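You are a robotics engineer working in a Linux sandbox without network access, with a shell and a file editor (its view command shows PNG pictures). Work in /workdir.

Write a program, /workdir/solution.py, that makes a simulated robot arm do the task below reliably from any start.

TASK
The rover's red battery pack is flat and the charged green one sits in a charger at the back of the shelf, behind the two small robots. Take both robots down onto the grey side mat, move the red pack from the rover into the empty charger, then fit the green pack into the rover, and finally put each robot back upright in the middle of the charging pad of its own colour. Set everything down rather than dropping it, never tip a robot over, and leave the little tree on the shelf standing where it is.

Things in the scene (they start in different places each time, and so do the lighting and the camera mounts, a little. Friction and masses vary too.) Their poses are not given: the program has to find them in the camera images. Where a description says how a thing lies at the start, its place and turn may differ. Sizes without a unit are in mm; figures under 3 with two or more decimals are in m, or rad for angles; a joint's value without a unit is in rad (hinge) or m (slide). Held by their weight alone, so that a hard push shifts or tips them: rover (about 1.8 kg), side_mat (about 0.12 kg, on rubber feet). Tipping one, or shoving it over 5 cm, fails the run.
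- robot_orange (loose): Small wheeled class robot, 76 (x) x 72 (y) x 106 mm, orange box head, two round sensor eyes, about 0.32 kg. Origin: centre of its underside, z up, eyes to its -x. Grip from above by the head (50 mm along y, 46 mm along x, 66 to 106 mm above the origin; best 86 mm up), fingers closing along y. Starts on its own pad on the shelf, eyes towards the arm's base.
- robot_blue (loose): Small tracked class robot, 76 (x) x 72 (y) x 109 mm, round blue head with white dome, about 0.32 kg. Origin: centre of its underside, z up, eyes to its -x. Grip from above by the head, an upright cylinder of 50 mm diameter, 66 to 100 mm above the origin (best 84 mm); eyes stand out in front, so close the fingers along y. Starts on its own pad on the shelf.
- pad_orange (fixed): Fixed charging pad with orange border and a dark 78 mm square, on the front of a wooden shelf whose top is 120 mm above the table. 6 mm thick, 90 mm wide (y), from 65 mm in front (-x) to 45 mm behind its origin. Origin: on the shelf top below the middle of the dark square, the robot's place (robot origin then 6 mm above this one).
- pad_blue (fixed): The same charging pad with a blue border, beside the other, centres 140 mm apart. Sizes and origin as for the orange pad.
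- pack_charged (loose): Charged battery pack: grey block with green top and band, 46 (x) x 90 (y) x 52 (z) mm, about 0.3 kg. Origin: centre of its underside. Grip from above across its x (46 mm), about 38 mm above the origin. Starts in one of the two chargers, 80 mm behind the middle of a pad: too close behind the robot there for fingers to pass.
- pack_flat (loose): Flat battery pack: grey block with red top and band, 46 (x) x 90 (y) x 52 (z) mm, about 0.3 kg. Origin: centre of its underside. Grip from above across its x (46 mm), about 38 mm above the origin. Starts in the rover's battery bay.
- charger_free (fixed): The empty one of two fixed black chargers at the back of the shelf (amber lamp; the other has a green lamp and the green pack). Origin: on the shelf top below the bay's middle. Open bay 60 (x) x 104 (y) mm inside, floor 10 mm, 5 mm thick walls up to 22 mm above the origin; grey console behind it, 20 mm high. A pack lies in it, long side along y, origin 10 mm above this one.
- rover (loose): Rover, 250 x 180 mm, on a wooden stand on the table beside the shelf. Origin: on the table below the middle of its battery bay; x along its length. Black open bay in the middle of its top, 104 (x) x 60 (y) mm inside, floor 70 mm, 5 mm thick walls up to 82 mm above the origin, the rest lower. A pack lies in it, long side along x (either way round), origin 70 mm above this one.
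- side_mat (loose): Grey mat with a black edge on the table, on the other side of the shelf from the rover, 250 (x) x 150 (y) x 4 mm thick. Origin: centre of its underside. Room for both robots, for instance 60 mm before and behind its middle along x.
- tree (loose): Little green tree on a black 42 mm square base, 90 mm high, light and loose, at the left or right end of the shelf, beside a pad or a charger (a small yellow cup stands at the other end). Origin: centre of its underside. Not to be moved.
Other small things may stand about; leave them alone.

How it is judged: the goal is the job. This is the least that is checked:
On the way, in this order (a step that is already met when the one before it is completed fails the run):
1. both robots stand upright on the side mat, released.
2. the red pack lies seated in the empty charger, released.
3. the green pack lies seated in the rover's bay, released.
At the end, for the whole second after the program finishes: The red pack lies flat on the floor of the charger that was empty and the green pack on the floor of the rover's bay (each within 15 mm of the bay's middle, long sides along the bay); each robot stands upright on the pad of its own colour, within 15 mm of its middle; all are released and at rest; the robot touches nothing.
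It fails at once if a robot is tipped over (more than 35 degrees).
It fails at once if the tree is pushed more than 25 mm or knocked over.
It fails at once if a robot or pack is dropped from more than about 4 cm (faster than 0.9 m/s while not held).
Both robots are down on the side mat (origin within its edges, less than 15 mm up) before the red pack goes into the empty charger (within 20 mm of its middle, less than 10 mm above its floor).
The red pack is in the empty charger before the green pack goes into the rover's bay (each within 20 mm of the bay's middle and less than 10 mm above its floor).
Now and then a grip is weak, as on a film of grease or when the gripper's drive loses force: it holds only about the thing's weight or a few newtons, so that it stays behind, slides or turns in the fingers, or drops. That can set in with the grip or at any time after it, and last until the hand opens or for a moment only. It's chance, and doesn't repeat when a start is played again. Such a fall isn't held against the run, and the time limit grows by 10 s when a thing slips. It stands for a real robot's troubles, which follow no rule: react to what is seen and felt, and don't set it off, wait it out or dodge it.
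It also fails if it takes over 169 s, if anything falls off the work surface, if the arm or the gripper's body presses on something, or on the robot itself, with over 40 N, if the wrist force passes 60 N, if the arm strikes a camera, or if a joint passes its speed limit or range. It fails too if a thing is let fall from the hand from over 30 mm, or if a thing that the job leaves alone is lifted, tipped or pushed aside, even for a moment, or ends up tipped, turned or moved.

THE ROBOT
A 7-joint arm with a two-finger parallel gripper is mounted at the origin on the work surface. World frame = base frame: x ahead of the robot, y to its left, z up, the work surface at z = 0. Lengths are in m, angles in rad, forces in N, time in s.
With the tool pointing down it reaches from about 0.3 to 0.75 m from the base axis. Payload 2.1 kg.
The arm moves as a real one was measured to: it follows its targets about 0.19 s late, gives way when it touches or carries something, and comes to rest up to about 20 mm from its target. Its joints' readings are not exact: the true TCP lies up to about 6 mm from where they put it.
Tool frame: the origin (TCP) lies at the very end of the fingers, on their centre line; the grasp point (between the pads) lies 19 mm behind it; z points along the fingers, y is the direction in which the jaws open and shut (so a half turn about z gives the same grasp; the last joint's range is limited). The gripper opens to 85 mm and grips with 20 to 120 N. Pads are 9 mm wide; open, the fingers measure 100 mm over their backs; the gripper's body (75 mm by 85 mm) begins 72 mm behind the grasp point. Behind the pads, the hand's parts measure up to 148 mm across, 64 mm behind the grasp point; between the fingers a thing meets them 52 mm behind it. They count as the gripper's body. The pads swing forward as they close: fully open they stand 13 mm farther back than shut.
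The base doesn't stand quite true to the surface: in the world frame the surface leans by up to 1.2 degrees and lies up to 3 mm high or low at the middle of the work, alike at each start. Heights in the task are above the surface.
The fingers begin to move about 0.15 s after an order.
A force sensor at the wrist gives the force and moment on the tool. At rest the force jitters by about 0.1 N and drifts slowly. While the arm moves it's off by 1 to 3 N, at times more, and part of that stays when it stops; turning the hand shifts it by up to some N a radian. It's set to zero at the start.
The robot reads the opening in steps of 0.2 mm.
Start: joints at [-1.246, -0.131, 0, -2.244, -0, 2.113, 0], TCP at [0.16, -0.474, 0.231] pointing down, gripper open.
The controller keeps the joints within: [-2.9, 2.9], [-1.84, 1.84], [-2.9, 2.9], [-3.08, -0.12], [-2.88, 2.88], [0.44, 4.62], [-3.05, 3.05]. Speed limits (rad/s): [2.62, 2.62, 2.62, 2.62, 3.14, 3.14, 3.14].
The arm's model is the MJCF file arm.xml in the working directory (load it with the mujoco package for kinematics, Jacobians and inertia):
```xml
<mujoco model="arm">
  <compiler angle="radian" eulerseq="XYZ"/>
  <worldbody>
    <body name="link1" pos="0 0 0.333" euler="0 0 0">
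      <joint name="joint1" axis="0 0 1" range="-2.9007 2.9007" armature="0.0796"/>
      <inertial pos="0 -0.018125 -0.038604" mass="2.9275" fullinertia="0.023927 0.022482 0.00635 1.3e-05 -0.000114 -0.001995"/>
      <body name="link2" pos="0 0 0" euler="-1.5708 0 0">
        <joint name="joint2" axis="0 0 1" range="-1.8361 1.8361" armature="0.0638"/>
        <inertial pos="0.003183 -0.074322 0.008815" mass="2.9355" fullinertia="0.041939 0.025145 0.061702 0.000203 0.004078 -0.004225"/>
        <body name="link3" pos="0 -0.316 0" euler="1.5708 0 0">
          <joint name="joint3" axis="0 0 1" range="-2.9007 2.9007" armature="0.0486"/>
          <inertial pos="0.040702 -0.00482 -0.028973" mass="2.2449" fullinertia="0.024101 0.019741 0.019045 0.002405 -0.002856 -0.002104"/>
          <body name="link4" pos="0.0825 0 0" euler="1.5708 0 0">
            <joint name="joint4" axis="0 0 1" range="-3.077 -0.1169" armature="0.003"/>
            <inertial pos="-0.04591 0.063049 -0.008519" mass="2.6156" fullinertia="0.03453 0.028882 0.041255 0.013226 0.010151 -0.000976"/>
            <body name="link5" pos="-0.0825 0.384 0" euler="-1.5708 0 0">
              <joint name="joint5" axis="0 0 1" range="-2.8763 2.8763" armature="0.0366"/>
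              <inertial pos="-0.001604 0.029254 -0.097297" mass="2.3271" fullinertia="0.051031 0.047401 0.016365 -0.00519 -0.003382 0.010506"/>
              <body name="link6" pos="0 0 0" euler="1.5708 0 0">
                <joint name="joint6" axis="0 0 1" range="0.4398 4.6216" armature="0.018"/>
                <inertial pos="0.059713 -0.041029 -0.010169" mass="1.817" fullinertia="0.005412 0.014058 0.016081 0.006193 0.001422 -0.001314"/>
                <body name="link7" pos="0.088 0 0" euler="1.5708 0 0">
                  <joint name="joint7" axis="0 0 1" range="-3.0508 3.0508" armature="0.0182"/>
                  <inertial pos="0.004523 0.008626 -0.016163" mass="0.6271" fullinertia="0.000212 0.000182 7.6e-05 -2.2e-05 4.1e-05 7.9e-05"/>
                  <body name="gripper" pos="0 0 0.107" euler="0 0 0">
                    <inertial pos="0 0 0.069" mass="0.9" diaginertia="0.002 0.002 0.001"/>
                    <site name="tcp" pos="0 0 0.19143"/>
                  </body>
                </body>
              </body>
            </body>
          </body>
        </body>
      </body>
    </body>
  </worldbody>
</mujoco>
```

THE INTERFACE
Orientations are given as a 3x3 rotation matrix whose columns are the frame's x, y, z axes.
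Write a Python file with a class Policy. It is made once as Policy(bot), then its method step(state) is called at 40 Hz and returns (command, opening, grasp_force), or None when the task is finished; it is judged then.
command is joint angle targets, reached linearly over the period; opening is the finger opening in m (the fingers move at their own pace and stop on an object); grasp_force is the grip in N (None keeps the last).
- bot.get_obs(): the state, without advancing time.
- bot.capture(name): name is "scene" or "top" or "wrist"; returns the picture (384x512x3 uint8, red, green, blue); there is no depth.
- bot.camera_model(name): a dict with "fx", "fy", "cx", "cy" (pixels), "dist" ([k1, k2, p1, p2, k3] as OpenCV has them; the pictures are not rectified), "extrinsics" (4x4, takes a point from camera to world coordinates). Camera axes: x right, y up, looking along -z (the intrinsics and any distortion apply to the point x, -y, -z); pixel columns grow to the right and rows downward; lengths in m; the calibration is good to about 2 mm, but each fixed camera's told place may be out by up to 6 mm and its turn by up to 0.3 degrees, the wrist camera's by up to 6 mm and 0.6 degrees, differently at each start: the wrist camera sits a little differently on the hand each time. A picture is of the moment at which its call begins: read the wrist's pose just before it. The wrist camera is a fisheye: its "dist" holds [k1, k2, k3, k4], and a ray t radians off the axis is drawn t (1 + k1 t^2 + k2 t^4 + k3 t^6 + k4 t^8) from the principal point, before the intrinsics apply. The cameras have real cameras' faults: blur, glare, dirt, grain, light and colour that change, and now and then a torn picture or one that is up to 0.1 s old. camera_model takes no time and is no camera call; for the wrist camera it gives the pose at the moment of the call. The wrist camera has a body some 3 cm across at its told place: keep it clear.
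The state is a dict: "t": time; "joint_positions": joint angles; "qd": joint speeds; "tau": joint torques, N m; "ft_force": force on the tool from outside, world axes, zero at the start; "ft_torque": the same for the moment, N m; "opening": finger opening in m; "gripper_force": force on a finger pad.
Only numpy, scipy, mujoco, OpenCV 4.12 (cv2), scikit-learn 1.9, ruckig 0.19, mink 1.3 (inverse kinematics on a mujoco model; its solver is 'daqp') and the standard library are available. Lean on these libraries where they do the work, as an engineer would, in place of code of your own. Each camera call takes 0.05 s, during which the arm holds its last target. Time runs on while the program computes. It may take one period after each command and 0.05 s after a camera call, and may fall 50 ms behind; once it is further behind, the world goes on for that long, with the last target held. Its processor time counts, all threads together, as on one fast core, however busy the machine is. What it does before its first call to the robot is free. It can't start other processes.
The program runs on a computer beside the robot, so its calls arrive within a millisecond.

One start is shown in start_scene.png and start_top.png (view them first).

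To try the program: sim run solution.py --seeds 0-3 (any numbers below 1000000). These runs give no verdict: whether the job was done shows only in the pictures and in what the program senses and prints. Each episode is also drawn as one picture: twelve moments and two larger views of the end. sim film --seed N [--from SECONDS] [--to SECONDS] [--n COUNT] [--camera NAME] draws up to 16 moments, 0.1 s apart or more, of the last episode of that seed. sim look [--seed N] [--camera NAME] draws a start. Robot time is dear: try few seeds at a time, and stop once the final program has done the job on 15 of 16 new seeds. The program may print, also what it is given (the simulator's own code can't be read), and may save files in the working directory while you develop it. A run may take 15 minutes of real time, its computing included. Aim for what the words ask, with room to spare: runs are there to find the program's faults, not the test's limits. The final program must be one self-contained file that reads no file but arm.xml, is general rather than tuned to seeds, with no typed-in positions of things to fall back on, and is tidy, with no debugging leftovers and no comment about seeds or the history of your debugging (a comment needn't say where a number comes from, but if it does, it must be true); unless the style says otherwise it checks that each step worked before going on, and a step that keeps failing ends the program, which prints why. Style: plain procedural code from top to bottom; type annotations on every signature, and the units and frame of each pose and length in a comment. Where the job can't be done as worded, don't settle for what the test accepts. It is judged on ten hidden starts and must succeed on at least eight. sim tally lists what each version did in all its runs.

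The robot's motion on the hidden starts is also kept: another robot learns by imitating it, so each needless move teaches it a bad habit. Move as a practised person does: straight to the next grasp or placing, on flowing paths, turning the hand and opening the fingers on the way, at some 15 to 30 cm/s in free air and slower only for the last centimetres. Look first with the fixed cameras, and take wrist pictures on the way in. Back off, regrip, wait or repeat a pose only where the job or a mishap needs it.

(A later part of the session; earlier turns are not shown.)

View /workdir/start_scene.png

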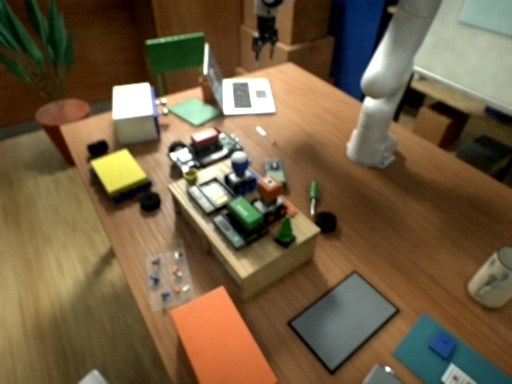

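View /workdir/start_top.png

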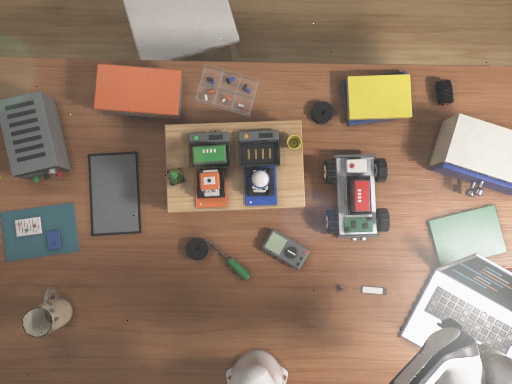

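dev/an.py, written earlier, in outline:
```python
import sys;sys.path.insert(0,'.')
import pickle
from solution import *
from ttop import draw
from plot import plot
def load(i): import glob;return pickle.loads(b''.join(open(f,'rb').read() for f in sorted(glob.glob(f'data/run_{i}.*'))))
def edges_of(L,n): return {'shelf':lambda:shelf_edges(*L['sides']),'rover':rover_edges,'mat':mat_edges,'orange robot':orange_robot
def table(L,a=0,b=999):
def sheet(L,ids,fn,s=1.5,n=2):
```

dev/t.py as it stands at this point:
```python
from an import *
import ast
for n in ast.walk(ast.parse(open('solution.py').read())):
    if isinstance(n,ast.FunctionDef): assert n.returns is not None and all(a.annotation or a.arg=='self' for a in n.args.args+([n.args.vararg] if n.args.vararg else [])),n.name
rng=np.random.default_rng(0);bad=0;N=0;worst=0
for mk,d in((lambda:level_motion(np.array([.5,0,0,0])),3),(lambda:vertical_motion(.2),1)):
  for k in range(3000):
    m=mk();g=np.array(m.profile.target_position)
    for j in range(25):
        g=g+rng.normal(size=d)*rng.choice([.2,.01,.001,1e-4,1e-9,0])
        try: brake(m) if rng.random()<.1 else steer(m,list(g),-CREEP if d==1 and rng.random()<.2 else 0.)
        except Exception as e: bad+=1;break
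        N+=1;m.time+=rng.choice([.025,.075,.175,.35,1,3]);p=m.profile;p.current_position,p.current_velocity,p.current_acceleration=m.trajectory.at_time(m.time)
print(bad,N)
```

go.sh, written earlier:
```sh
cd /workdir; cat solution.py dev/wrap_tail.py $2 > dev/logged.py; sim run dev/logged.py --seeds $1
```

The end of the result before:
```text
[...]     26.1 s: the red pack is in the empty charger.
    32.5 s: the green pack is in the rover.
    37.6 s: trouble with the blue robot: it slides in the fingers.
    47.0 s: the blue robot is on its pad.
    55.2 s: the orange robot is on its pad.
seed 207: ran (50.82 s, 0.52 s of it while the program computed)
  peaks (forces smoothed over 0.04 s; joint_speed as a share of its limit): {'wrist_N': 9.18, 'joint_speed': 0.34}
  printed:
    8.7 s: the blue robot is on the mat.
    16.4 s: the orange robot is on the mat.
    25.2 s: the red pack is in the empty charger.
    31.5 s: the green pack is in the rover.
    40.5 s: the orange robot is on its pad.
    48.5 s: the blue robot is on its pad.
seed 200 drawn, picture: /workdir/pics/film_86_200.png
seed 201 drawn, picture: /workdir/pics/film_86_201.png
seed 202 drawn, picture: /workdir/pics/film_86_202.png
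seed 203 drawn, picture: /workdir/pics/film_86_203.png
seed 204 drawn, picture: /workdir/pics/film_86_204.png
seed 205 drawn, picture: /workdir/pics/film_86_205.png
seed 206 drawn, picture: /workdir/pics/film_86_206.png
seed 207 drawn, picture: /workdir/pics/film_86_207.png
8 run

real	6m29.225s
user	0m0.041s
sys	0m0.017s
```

```bash
cd /workdir; python - <<'E'
import cv2,numpy as np
o=[cv2.resize(cv2.imread(f'pics/film_86_{s}.png')[675:],None,fx=.75,fy=.75,interpolation=cv2.INTER_AREA) for s in range(200,208)]
cv2.imwrite('data/o.png',np.vstack([np.hstack(o[i:i+2]) for i in range(0,8,2)]))
E
sim film --seed 203 --from 41 --to 47 --n 16 --camera wrist; sim film --seed 206 --from 36.5 --to 41 --n 12 --camera wrist
```

View /workdir/data/o.png

```text
picture: /workdir/pics/part_1_203.png
picture: /workdir/pics/part_2_206.png
```

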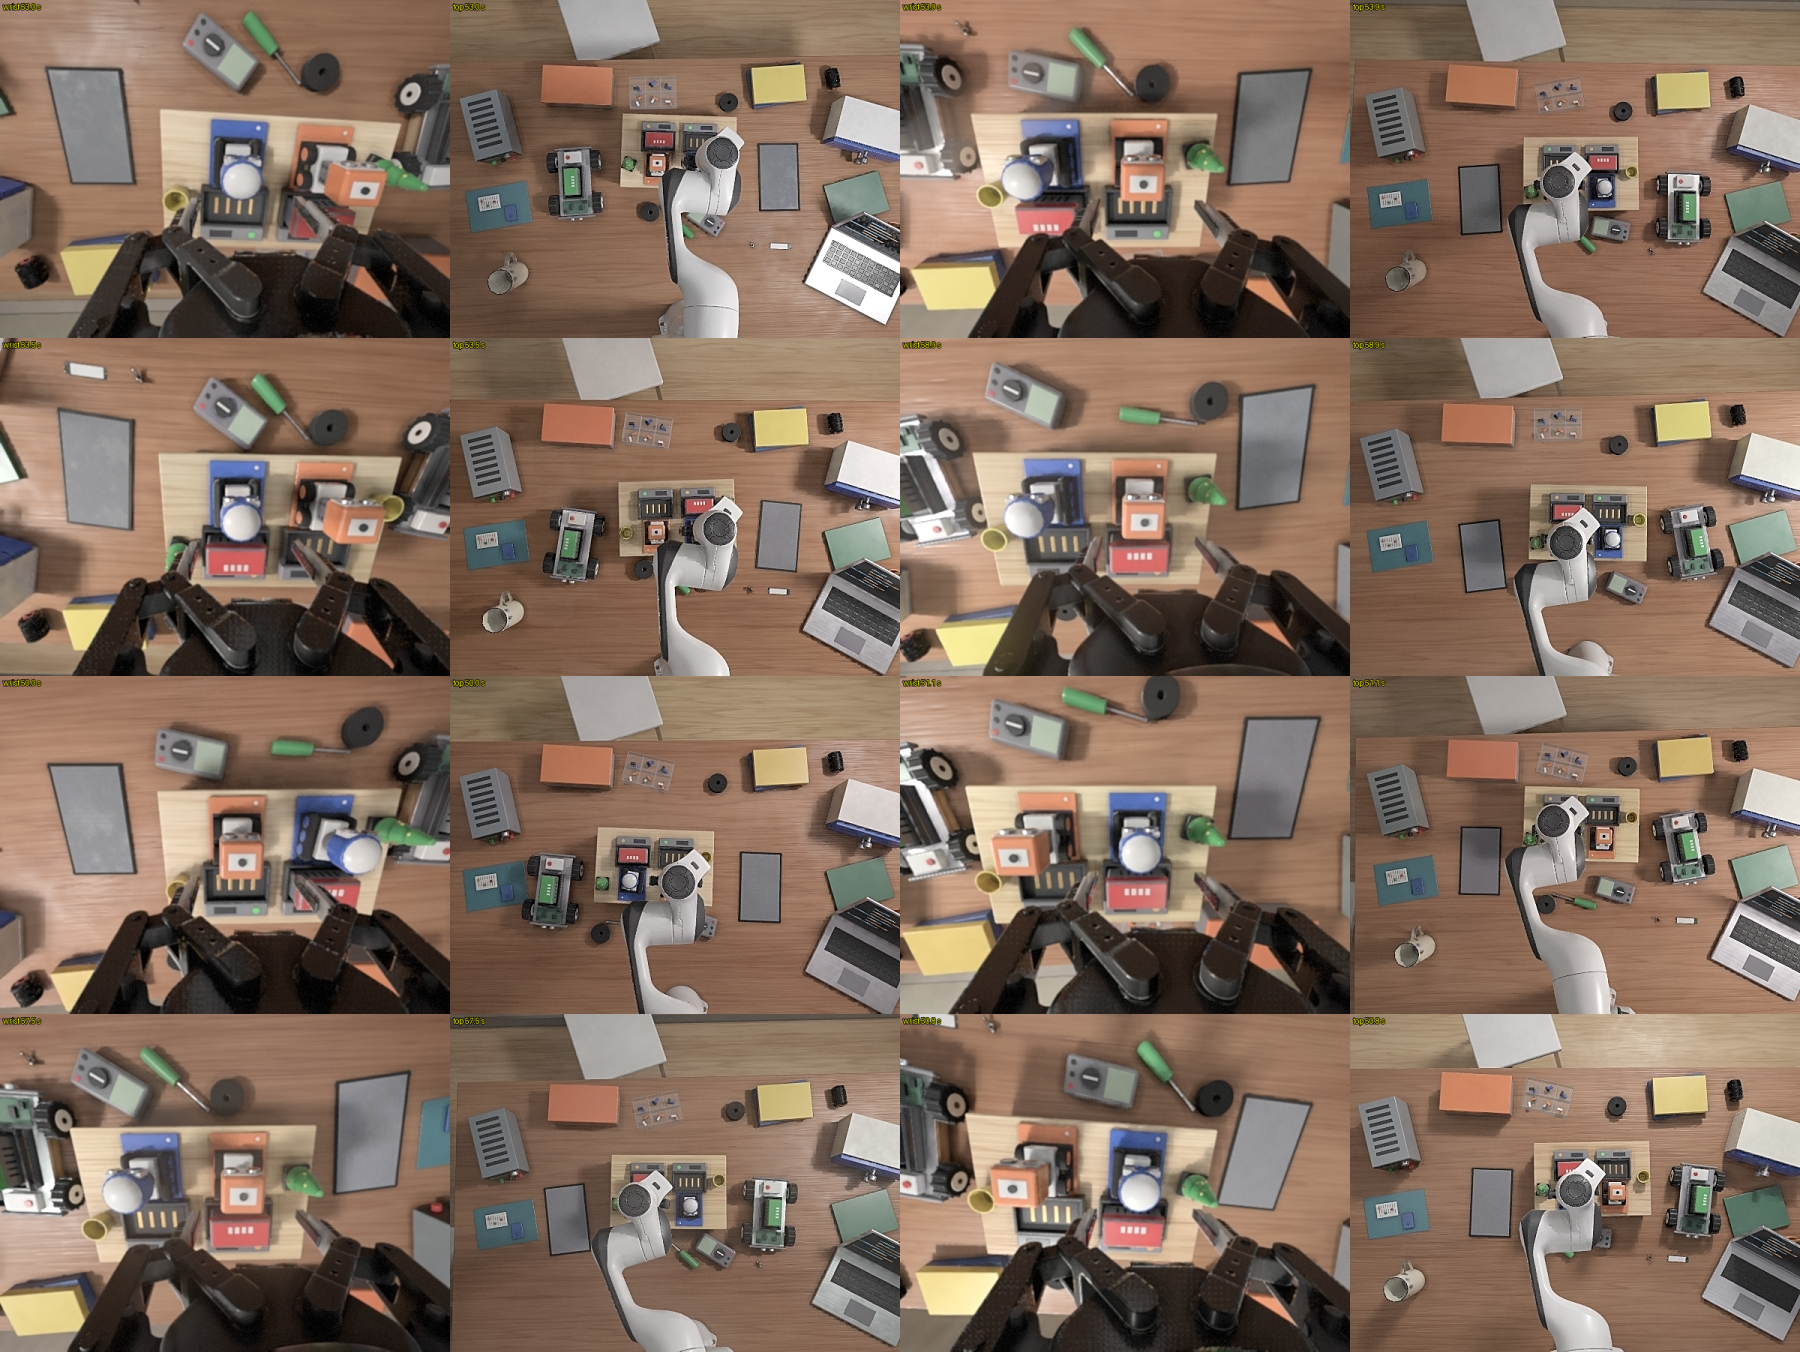

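View /workdir/pics/part_1_203.png

View /workdir/pics/part_2_206.png

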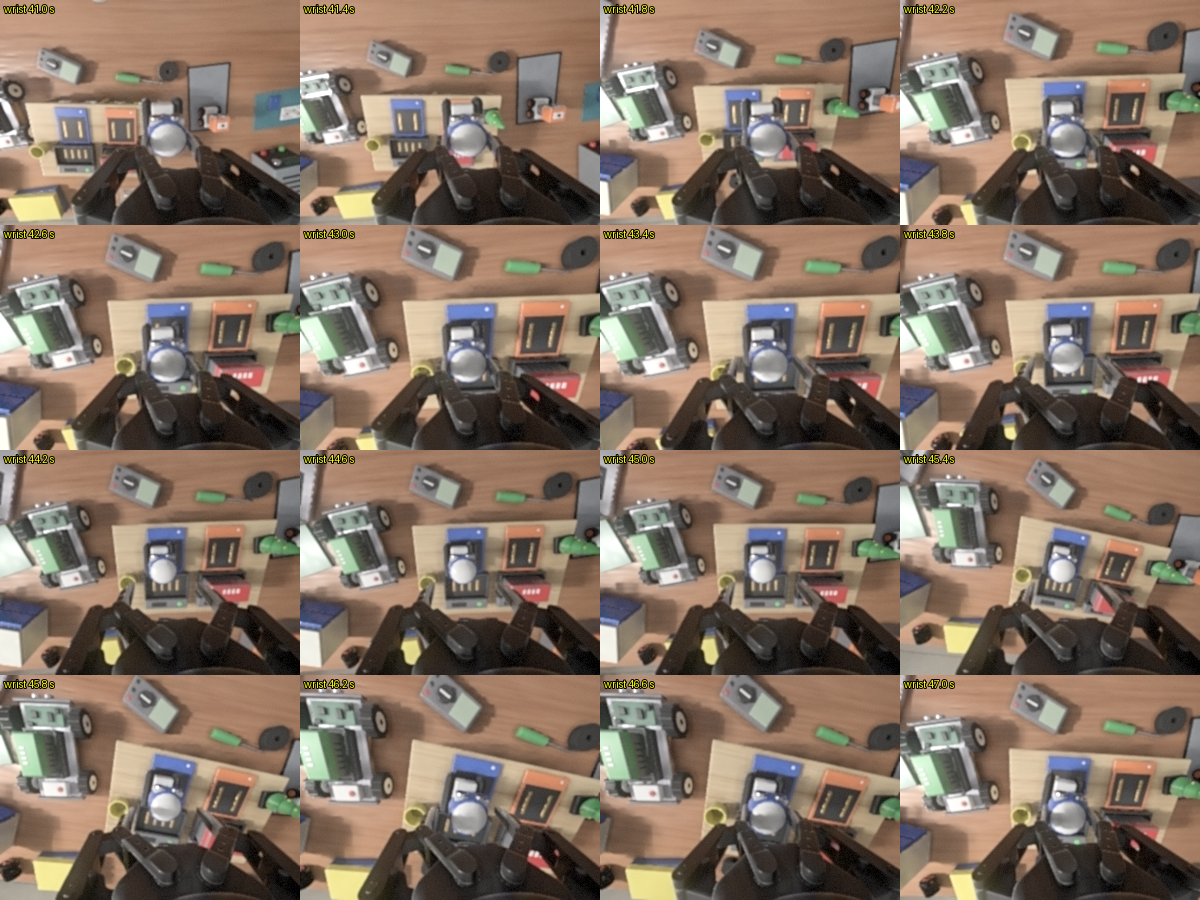

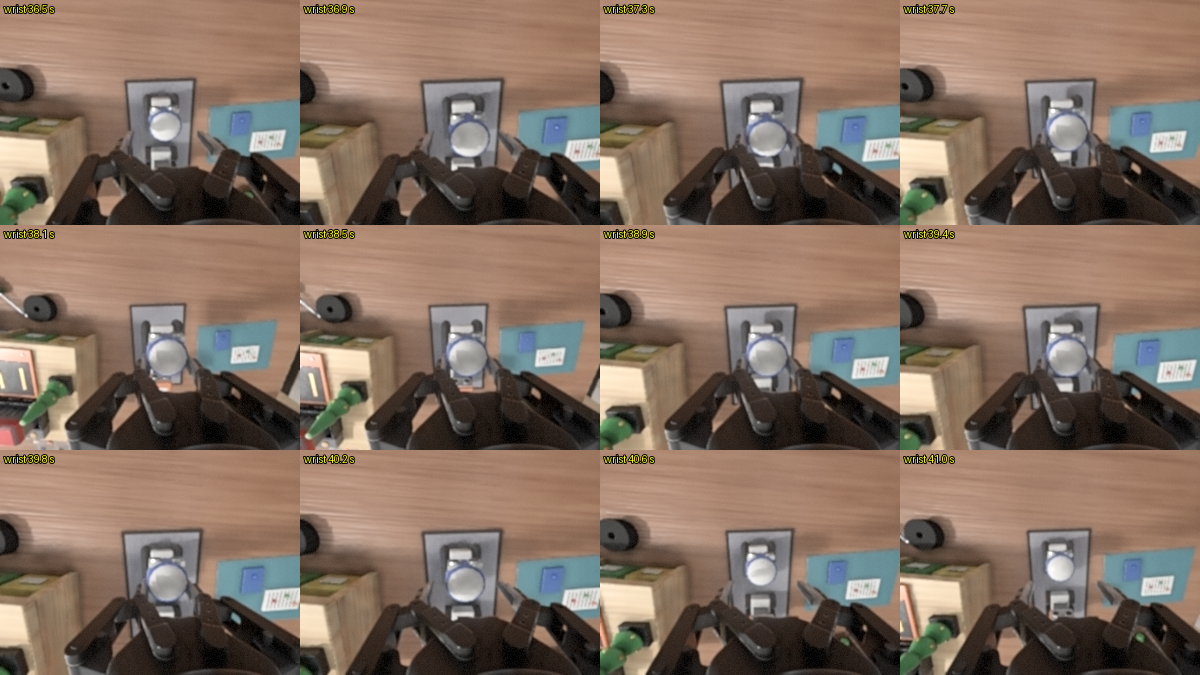

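```bash
cd /workdir; bash dev/go.sh 203,201,205,206 | grep -i "log\|trouble\|seed.*ran"; ls data/run*
```

```text
seed 203: ran (51.02 s, 0.67 s of it while the program computed)
    log 57781
seed 201: ran (50.28 s, 0.75 s of it while the program computed)
    log 33484
seed 205: ran (52.58 s, 0.61 s of it while the program computed)
    log 68964
seed 206: ran (51.68 s, 0.65 s of it while the program computed)
    log 07033
data/run_07033.0
data/run_07033.1
data/run_33484.0
data/run_33484.1
data/run_57781.0
data/run_57781.1
data/run_68964.0
data/run_68964.1
```

```bash
cd /workdir; cat > dev/t.py <<'E'
from an import *
import glob
head=blue_robot_edges()[:48]
def body(y,z,gap,x0=-30,x1=-21): return [rectangle((x0,x1),(-y,y),z,LIGHT,gap=gap,sides='rl'),rectangle((-x1,-x0),(-y,y),z,LIGHT,gap=gap,sides='rl')]
top=rectangle((-32,32),(-17,17),42,LIGHT,gap=2.5,sides='fb');top2=rectangle((-32,32),(-17,17),42,LIGHT,gap=4,sides='fb')
V={'now':np.vstack([head,top]),'s18':np.vstack([head,top2,*body(18,42,2)]),'s18z30':np.vstack([head,top2,*body(18.3,34,2)]),'s17.5':np.vstack([head,top2,*body(17.5,42,2)])}
R={k:[] for k in V};out=[]
for f in sorted(glob.glob('data/run_*.0')):
    L=load(f[9:14]);F=[x for x in L['fits'] if 'blue' in x['name'] and x['score']>.5]
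    # truth on a support: the in-hand median just before or after
    H=[x for x in F if x['held']]
    for x in F:
        o,im,m=L['pics'][x['pic']];v=make_view(im,m,x['camera'],325)
        h=min(H,key=lambda y:abs(y['pic']-x['pic']));near=[y for y in H if abs(y['pic']-h['pic'])<25]
        rel=np.median([yaw_of(y['pose'])-yaw_of(y['tool']) for y in near]);truth=rel+yaw_of(x['tool'] if x['held'] else h['tool'])
        for k,E in V.items():
            for d in (-.06,0,.06):
                p=make_pose(*x['pose'][:3,3],truth+d)
                for it in range(3): p,s=fit(v,E,p,x['spread'],x['solids'])
                R[k].append((x['held'],np.degrees(yaw_of(p)-truth),s))
for k,r in R.items():
    r=np.array(r)
    for h in(0,1): print(k,h,np.percentile(r[r[:,0]==h,1],[0,2,10,50,90,98,100]),np.percentile(r[r[:,0]==h,2],[0,5,50])*100)
E
python dev/t.py
```

```text
now 0 [-9.9 -7.7 -4.3 -1.1  6.2  9.   9.7] [63.6 66.1 74.5]
now 1 [-1.5 -0.8 -0.5 -0.   0.5  1.3  1.6] [77.5 78.7 84.8]
s18 0 [-7.8 -7.5 -5.5  2.8  5.7  7.1  7.7] [63.8 66.  74.6]
s18 1 [0.8 1.1 1.3 1.7 3.6 3.8 3.9] [79.2 80.5 86.1]
s18z30 0 [-5.2 -4.2 -2.9  1.7  5.   7.4  9.9] [60.6 64.7 74.6]
s18z30 1 [-0.   0.1  0.4  0.8  2.   2.3  2.5] [79.8 80.9 86.4]
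s17.5 0 [-8.8 -8.4 -6.1  2.8  6.4  8.4  8.8] [63.2 64.8 74.1]
s17.5 1 [0.9 1.1 1.4 2.  3.5 3.9 4.4] [79.2 80.6 86.3]
```

```bash
cd /workdir; cat >> dev/t.py <<'E'
for id in ('57781','68964'):
    L=load(id);F=[x for x in L['fits'] if 'blue' in x['name']];prev=None
    for i,x in enumerate(F):
        if x['held'] and F[i-1]['held'] and F[min(i+1,len(F)-1)]['held']: continue
        o,im,m=L['pics'][x['pic']];v=make_view(im,m,x['camera'],325);p,s=fit(v,V['s18z30'],x['prior'],x['spread'],x['solids'])
        print('%.1f'%o['t'],x['held'],transform(np.linalg.inv(x['pose']),x['camera'][:3,3])*1e3,np.degrees([yaw_of(x['prior']),yaw_of(x['pose']),yaw_of(p)]),round(x['score'],2))
        if not x['held'] and id=='57781':
            c=project(v,transform(x['pose'],np.array([-.01,0,.07]))).astype(int)-70;c=np.clip(c,0,[372,244]);big=cv2.resize(im[c[1]:c[1]+140,c[0]:c[0]+140,::-1],None,fx=2.5,fy=2.5,interpolation=cv2.INTER_CUBIC);draw(big,v,V['now'],x['pose'],2.5,c,solids=x['solids']);out.append(big)
out=(out+[out[0]*0]*15)[:15];cv2.imwrite('data/o.png',np.vstack([np.hstack(out[i:i+5]) for i in(0,5,10)]))
E
python dev/t.py | tail -n +9
```

View /workdir/data/o.png

```text
10.5 False [-90.6 127.3 334.4] [-2.8 -5.1 -1.6] 0.64
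10.7 False [-87.3 105.3 336.1] [-3.2 -4.3 -1.8] 0.67
10.9 False [-83.   50.7 336.3] [-2.9 -3.1 -2.2] 0.71
11.0 False [-80.9   2.9 331.3] [-2.9 -4.3  1.2] 0.72
11.2 False [-77.7 -18.7 322.5] [-2.8 -4.1  0.6] 0.87
12.5 True [-79.5 -23.  241.4] [-4.1 -4.4 -1.5] 0.83
15.5 True [-79.4 -21.1 240.9] [5.4 5.4 6.9] 0.83
16.6 False [-78.8 -21.4 240.2] [5.3 5.1 7. ] 0.8
34.5 False [ -68.1 -181.9  407.7] [4.7 2.6 2.8] 0.76
34.6 False [ -72.8 -133.3  406.1] [5.1 3.1 3.2] 0.71
34.8 False [-75.7 -86.9 404. ] [2.7 3.3 3.3] 0.71
35.0 False [-74.4 -49.1 387.8] [3.4 2.6 1.7] 0.69
35.2 False [-73.4 -32.3 361.1] [2.7 2.4 6.5] 0.75
36.2 True [-77.6 -20.5 241.6] [2.6 4.1 4.7] 0.8
39.2 True [-78.1 -19.6 243.7] [-1.9 -2.1 -1.2] 0.85
40.6 False [-78.1 -22.5 243.9] [-2.5 -3.1  0.6] 0.86
3.0 False [-154.7 -106.   325.5] [-2.8 -2.8 -2.8] 0.0
3.2 False [-124.5  -72.5  327.7] [-2.8 -3.4 -0.9] 0.78
3.4 False [-100.8  -38.9  326.5] [-2.8 -2.6 -2.2] 0.74
3.6 False [-82.5 -19.5 318.4] [-2.6 -3.5  0.5] 0.8
4.7 True [-73.  -17.3 234.1] [-3.5 -2.3 -0.2] 0.84
8.5 True [-73.3 -14.7 234.5] [-2.4 -2.  -1.3] 0.85
9.9 False [-72.9 -15.4 234.6] [-2.2 -2.3 -0.9] 0.85
44.2 False [ -63.6 -175.1  425. ] [-2.9 -4.2 -2.7] 0.72
44.4 False [ -68.1 -127.2  412.5] [-2.5 -3.7 -2.6] 0.72
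44.5 False [-69.3 -83.6 379.7] [-4.1 -5.  -3.8] 0.73
44.7 False [-70.6 -46.1 340.4] [-5.  -5.5 -5.9] 0.7
46.1 True [-72.7 -15.1 234.4] [-5.5 -2.9 -2. ] 0.86
48.9 True [-72.9 -14.5 235.5] [-3.3 -3.1 -2.4] 0.86
50.2 False [-73.2 -15.9 234.5] [-2.9 -3.2 -1. ] 0.85
```

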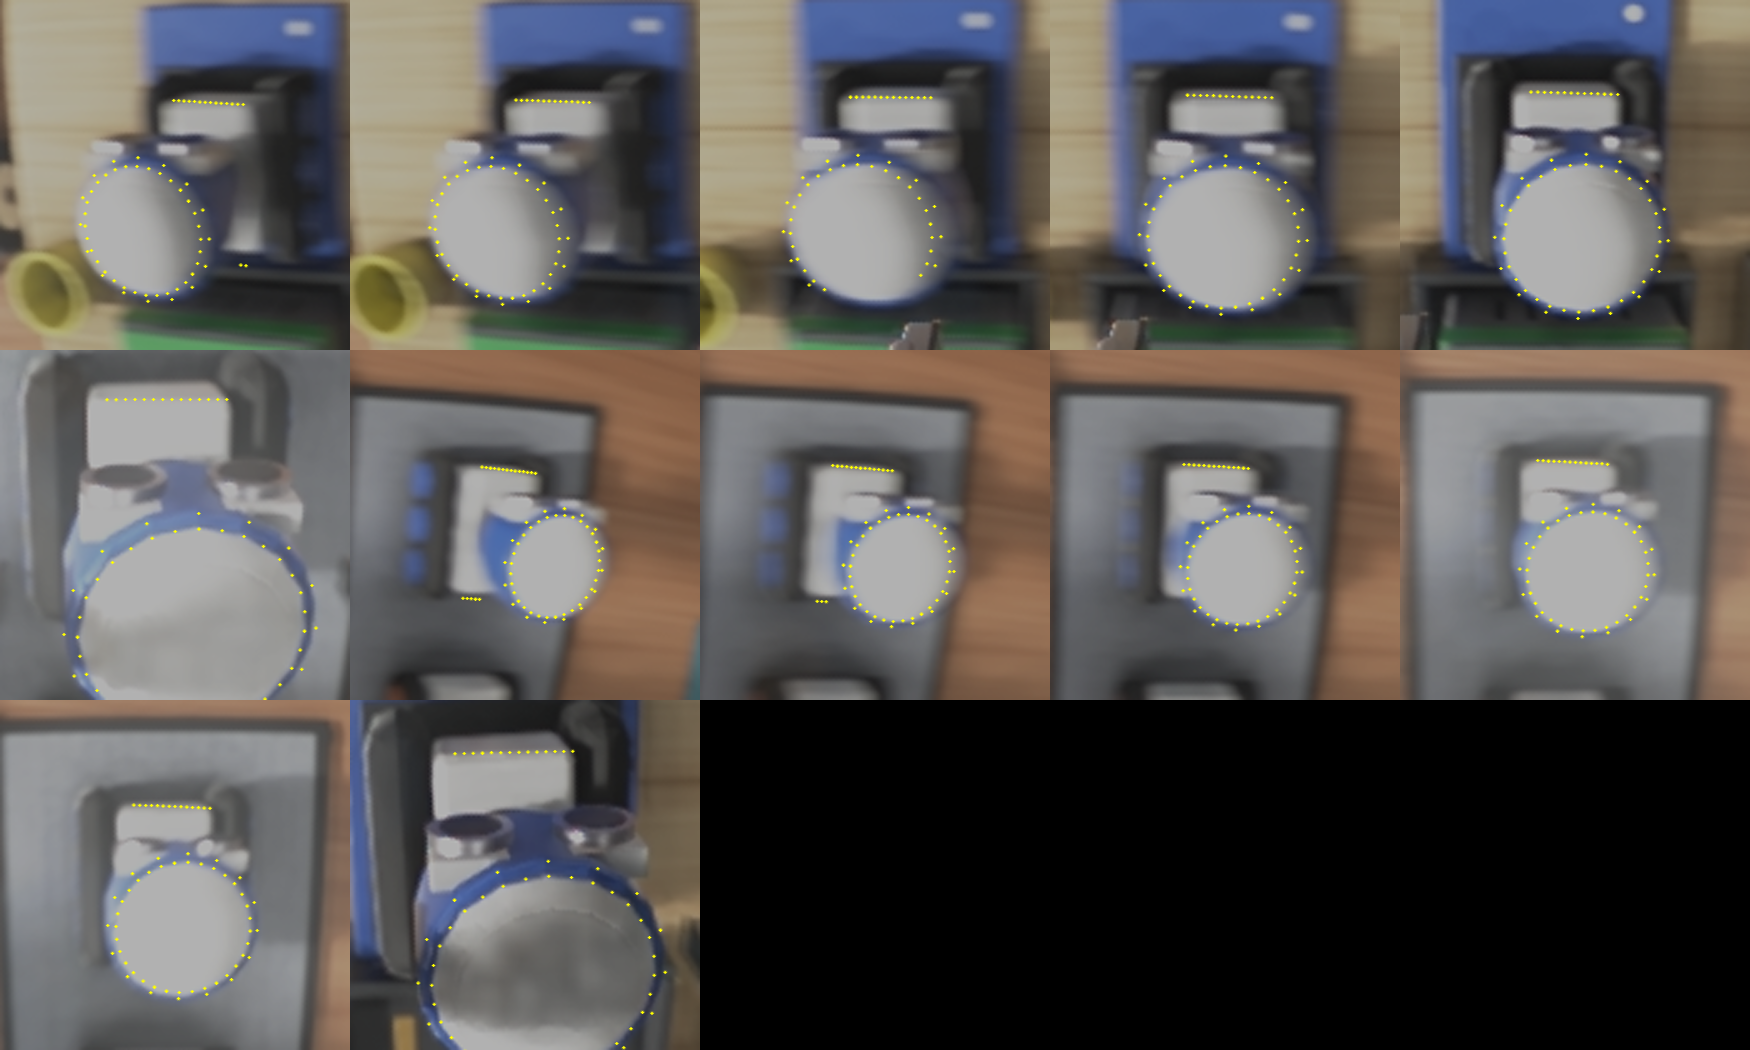

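```bash
cd /workdir; python - <<'E'
import cv2,numpy as np
im=cv2.imread('pics/part_1_203.png');T=[im[r*225:(r+1)*225,c*300:(c+1)*300][60:175,110:225] for r in range(4) for c in range(4)]
T=[cv2.resize(t,None,fx=3.4,fy=3.4,interpolation=cv2.INTER_CUBIC) for t in T]
cv2.imwrite('data/o.png',np.vstack([np.hstack(T[i:i+4]) for i in (0,4,8,12)]))
E
```

View /workdir/data/o.png

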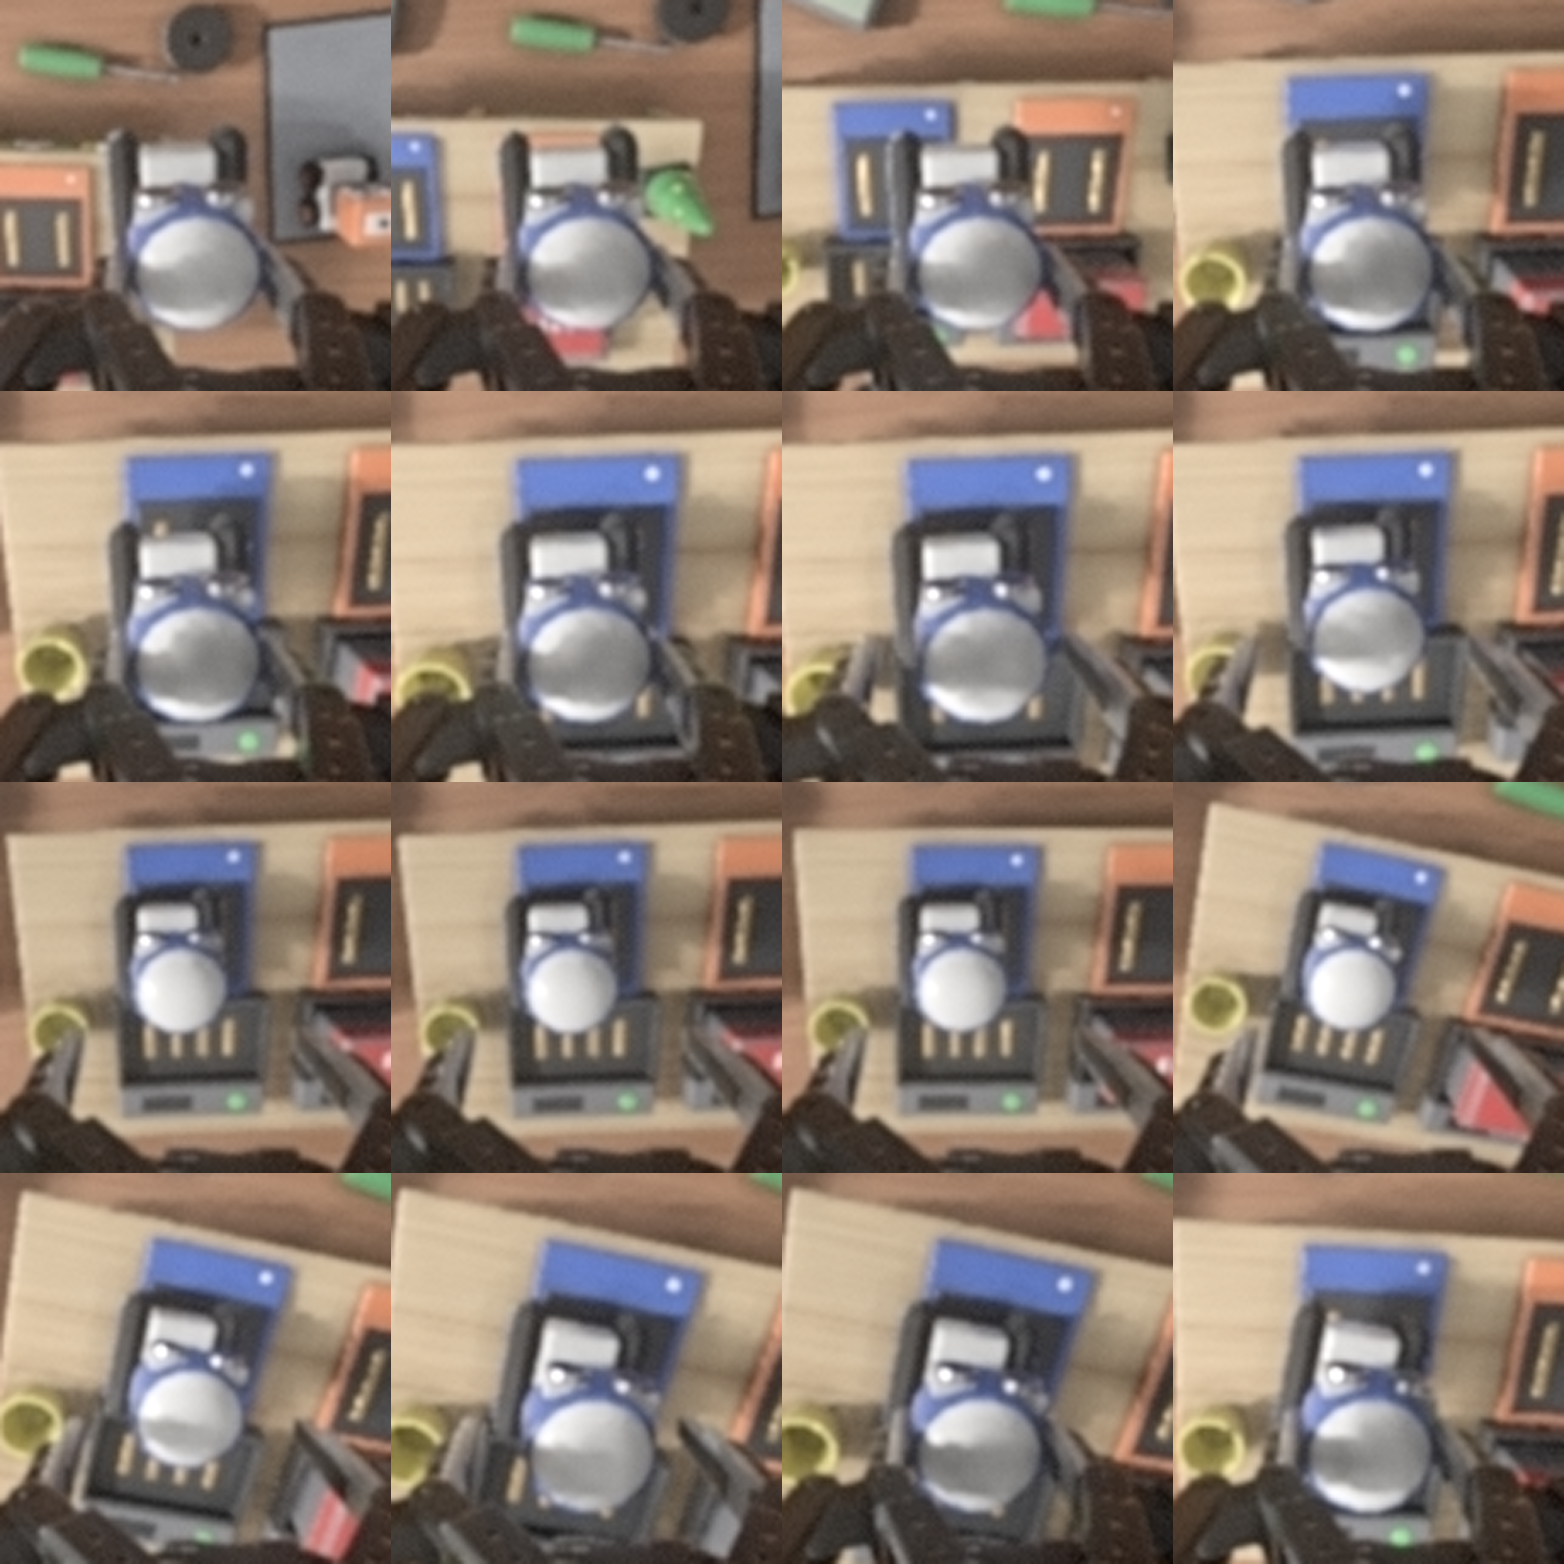

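```bash
cd /workdir; cat > dev/t.py <<'E'
from an import *
import glob
n=0;bad=0
for f in sorted(glob.glob('data/run_*.0')):
    L=load(f[9:14]);T=np.array([s[0]['t'] for s in L['steps']]);P=np.array([sensed_tool(s[0])[:3,3] for s in L['steps']]);Vv=np.gradient(P,T,axis=0)
    F=[x for x in L['fits'] if x['name'] in('shelf','rover','mat') and x['score']>GOOD_FIT];G=[]
    for x in F:
        x['t']=L['pics'][x['pic']][0]['t']
        if G and x['t']-G[-1][-1]['t']<.5 and x['name']==G[-1][-1]['name']: G[-1].append(x)
        else: G.append([x])
    for g in G:
        if len(g)<3: continue
        loc=transform(np.linalg.inv(g[-1]['pose']),g[-1]['tool'][:3,3]);loc[2]=0;p=np.array([transform(x['pose'],loc) for x in g]);e=(p-np.median(p,0))*1e3;n+=len(g)
        v=np.array([Vv[np.argmin(abs(T-x['t']))] for x in g]);o=np.linalg.norm(e*[1,1,.6],axis=1)>3;bad+=o.sum()
        if o.any(): print(f[9:14],g[0]['name'],'%.0f'%g[0]['t'],' '.join(('[%.0f %.0f %.0f|v %.0f %.0f %.0f s%.2f]'%(*a,*(b*100),x['score']) if c else 'ok%.0f'%(np.hypot(*b[:2])*100)) for a,b,c,x in zip(e,v,o,g)))
print(bad,n)
E
python dev/t.py
```

```text
07033 shelf 3 [2 11 -0|v 13 24 -0 s0.70] ok26 ok24 ok14
07033 mat 7 ok27 [1 -1 6|v 0 27 -2 s0.78] ok22 ok11 [3 2 -15|v 5 2 -22 s0.88] ok2 ok1
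07033 shelf 11 ok27 [-1 -7 1|v -2 -27 0 s0.72] [-1 -11 0|v -2 -25 -0 s0.71] [0 9 -0|v -0 -17 -3 s0.80] [0 9 -0|v -1 -8 -7 s0.83]
07033 mat 15 [0 -2 4|v -5 26 -0 s0.79] ok27 ok21 ok12 ok3 ok1 ok0
07033 rover 20 ok27 [1 2 4|v 2 -27 -0 s0.55] ok25 ok18 ok9
07033 shelf 39 [3 -7 -1|v 5 -26 -0 s0.71] ok27 ok23 ok13
07033 mat 43 [-0 16 -1|v 2 27 -3 s0.83] ok26 ok25 ok18
33484 shelf 3 [2 8 -0|v 14 23 -0 s0.70] ok27 ok24 ok14
33484 rover 19 ok27 ok27 ok25 [-0 -8 -6|v 0 -18 -9 s0.76] [-0 4 1|v 1 -10 -20 s0.80]
33484 rover 29 [1 -15 -11|v -7 -26 -0 s0.35] [-1 -6 -10|v -7 -26 -2 s0.55] ok21 ok12 ok3
33484 mat 34 ok27 ok27 [0 8 -1|v -1 26 -3 s0.79] ok19 ok8
33484 shelf 46 ok27 ok27 [-1 -17 1|v -2 -22 -0 s0.76] ok12 ok3 ok1
57781 shelf 11 ok27 [-0 -20 0|v -0 -27 0 s0.69] [0 -10 -0|v -1 -26 -0 s0.70] ok18 ok8
57781 mat 14 ok27 [1 -1 4|v -6 26 -1 s0.81] ok23 ok13 ok4 ok3 ok0
57781 rover 20 [1 -6 1|v 3 -27 0 s0.71] ok27 [0 -4 -2|v 3 -26 -1 s0.58] [-2 5 -1|v 2 -19 -9 s0.69] [-1 4 1|v 1 -14 -19 s0.75]
57781 rover 30 ok26 ok22 ok12 [-1 0 -8|v -5 -1 -24 s0.79]
57781 mat 34 ok27 ok27 ok26 ok19 [-0 4 -8|v -1 9 -21 s0.88]
57781 mat 43 ok27 [0 10 -5|v -0 27 -13 s0.86] ok25 ok17
57781 shelf 46 [0 4 1|v 0 -26 1 s0.65] ok26 [-0 -16 1|v 0 -22 -0 s0.74] ok12 ok3 ok0
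68964 mat 6 ok27 ok27 ok22 [-22 9 -13|v 1 11 -21 s0.66] [0 -0 -7|v 1 2 -23 s0.89] ok3 [-1 0 -6|v -1 -0 -21 s0.89]
68964 mat 15 ok27 ok27 ok24 ok14 ok6 ok4 [-2 3 -2|v -0 0 -21 s0.80]
68964 rover 20 ok27 [2 -3 1|v 3 -27 -0 s0.68] [-0 3 -1|v 2 -26 -2 s0.70] ok19 ok9
68964 shelf 24 ok27 [1 10 -1|v 6 24 -5 s0.75] ok17
68964 shelf 26 ok0 ok0 ok0 ok1 [-2 -8 8|v -0 -13 15 s0.66] [0 -9 1|v 0 -22 3 s0.72] ok22 ok14 ok5
68964 rover 31 [-5 -7 -1|v -7 -25 -0 s0.71] ok23 ok14 ok6 ok2
68964 mat 36 [1 -4 0|v -2 27 -0 s0.83] [1 -4 2|v -3 27 -0 s0.80] [0 5 0|v -3 25 -3 s0.82] [-1 11 -10|v -2 18 -14 s0.85] [-0 3 -13|v -1 8 -20 s0.88] ok0
68964 shelf 48 [0 -19 2|v 0 -27 1 s0.75] ok27 ok22 ok12 ok2 ok0
46 254
```

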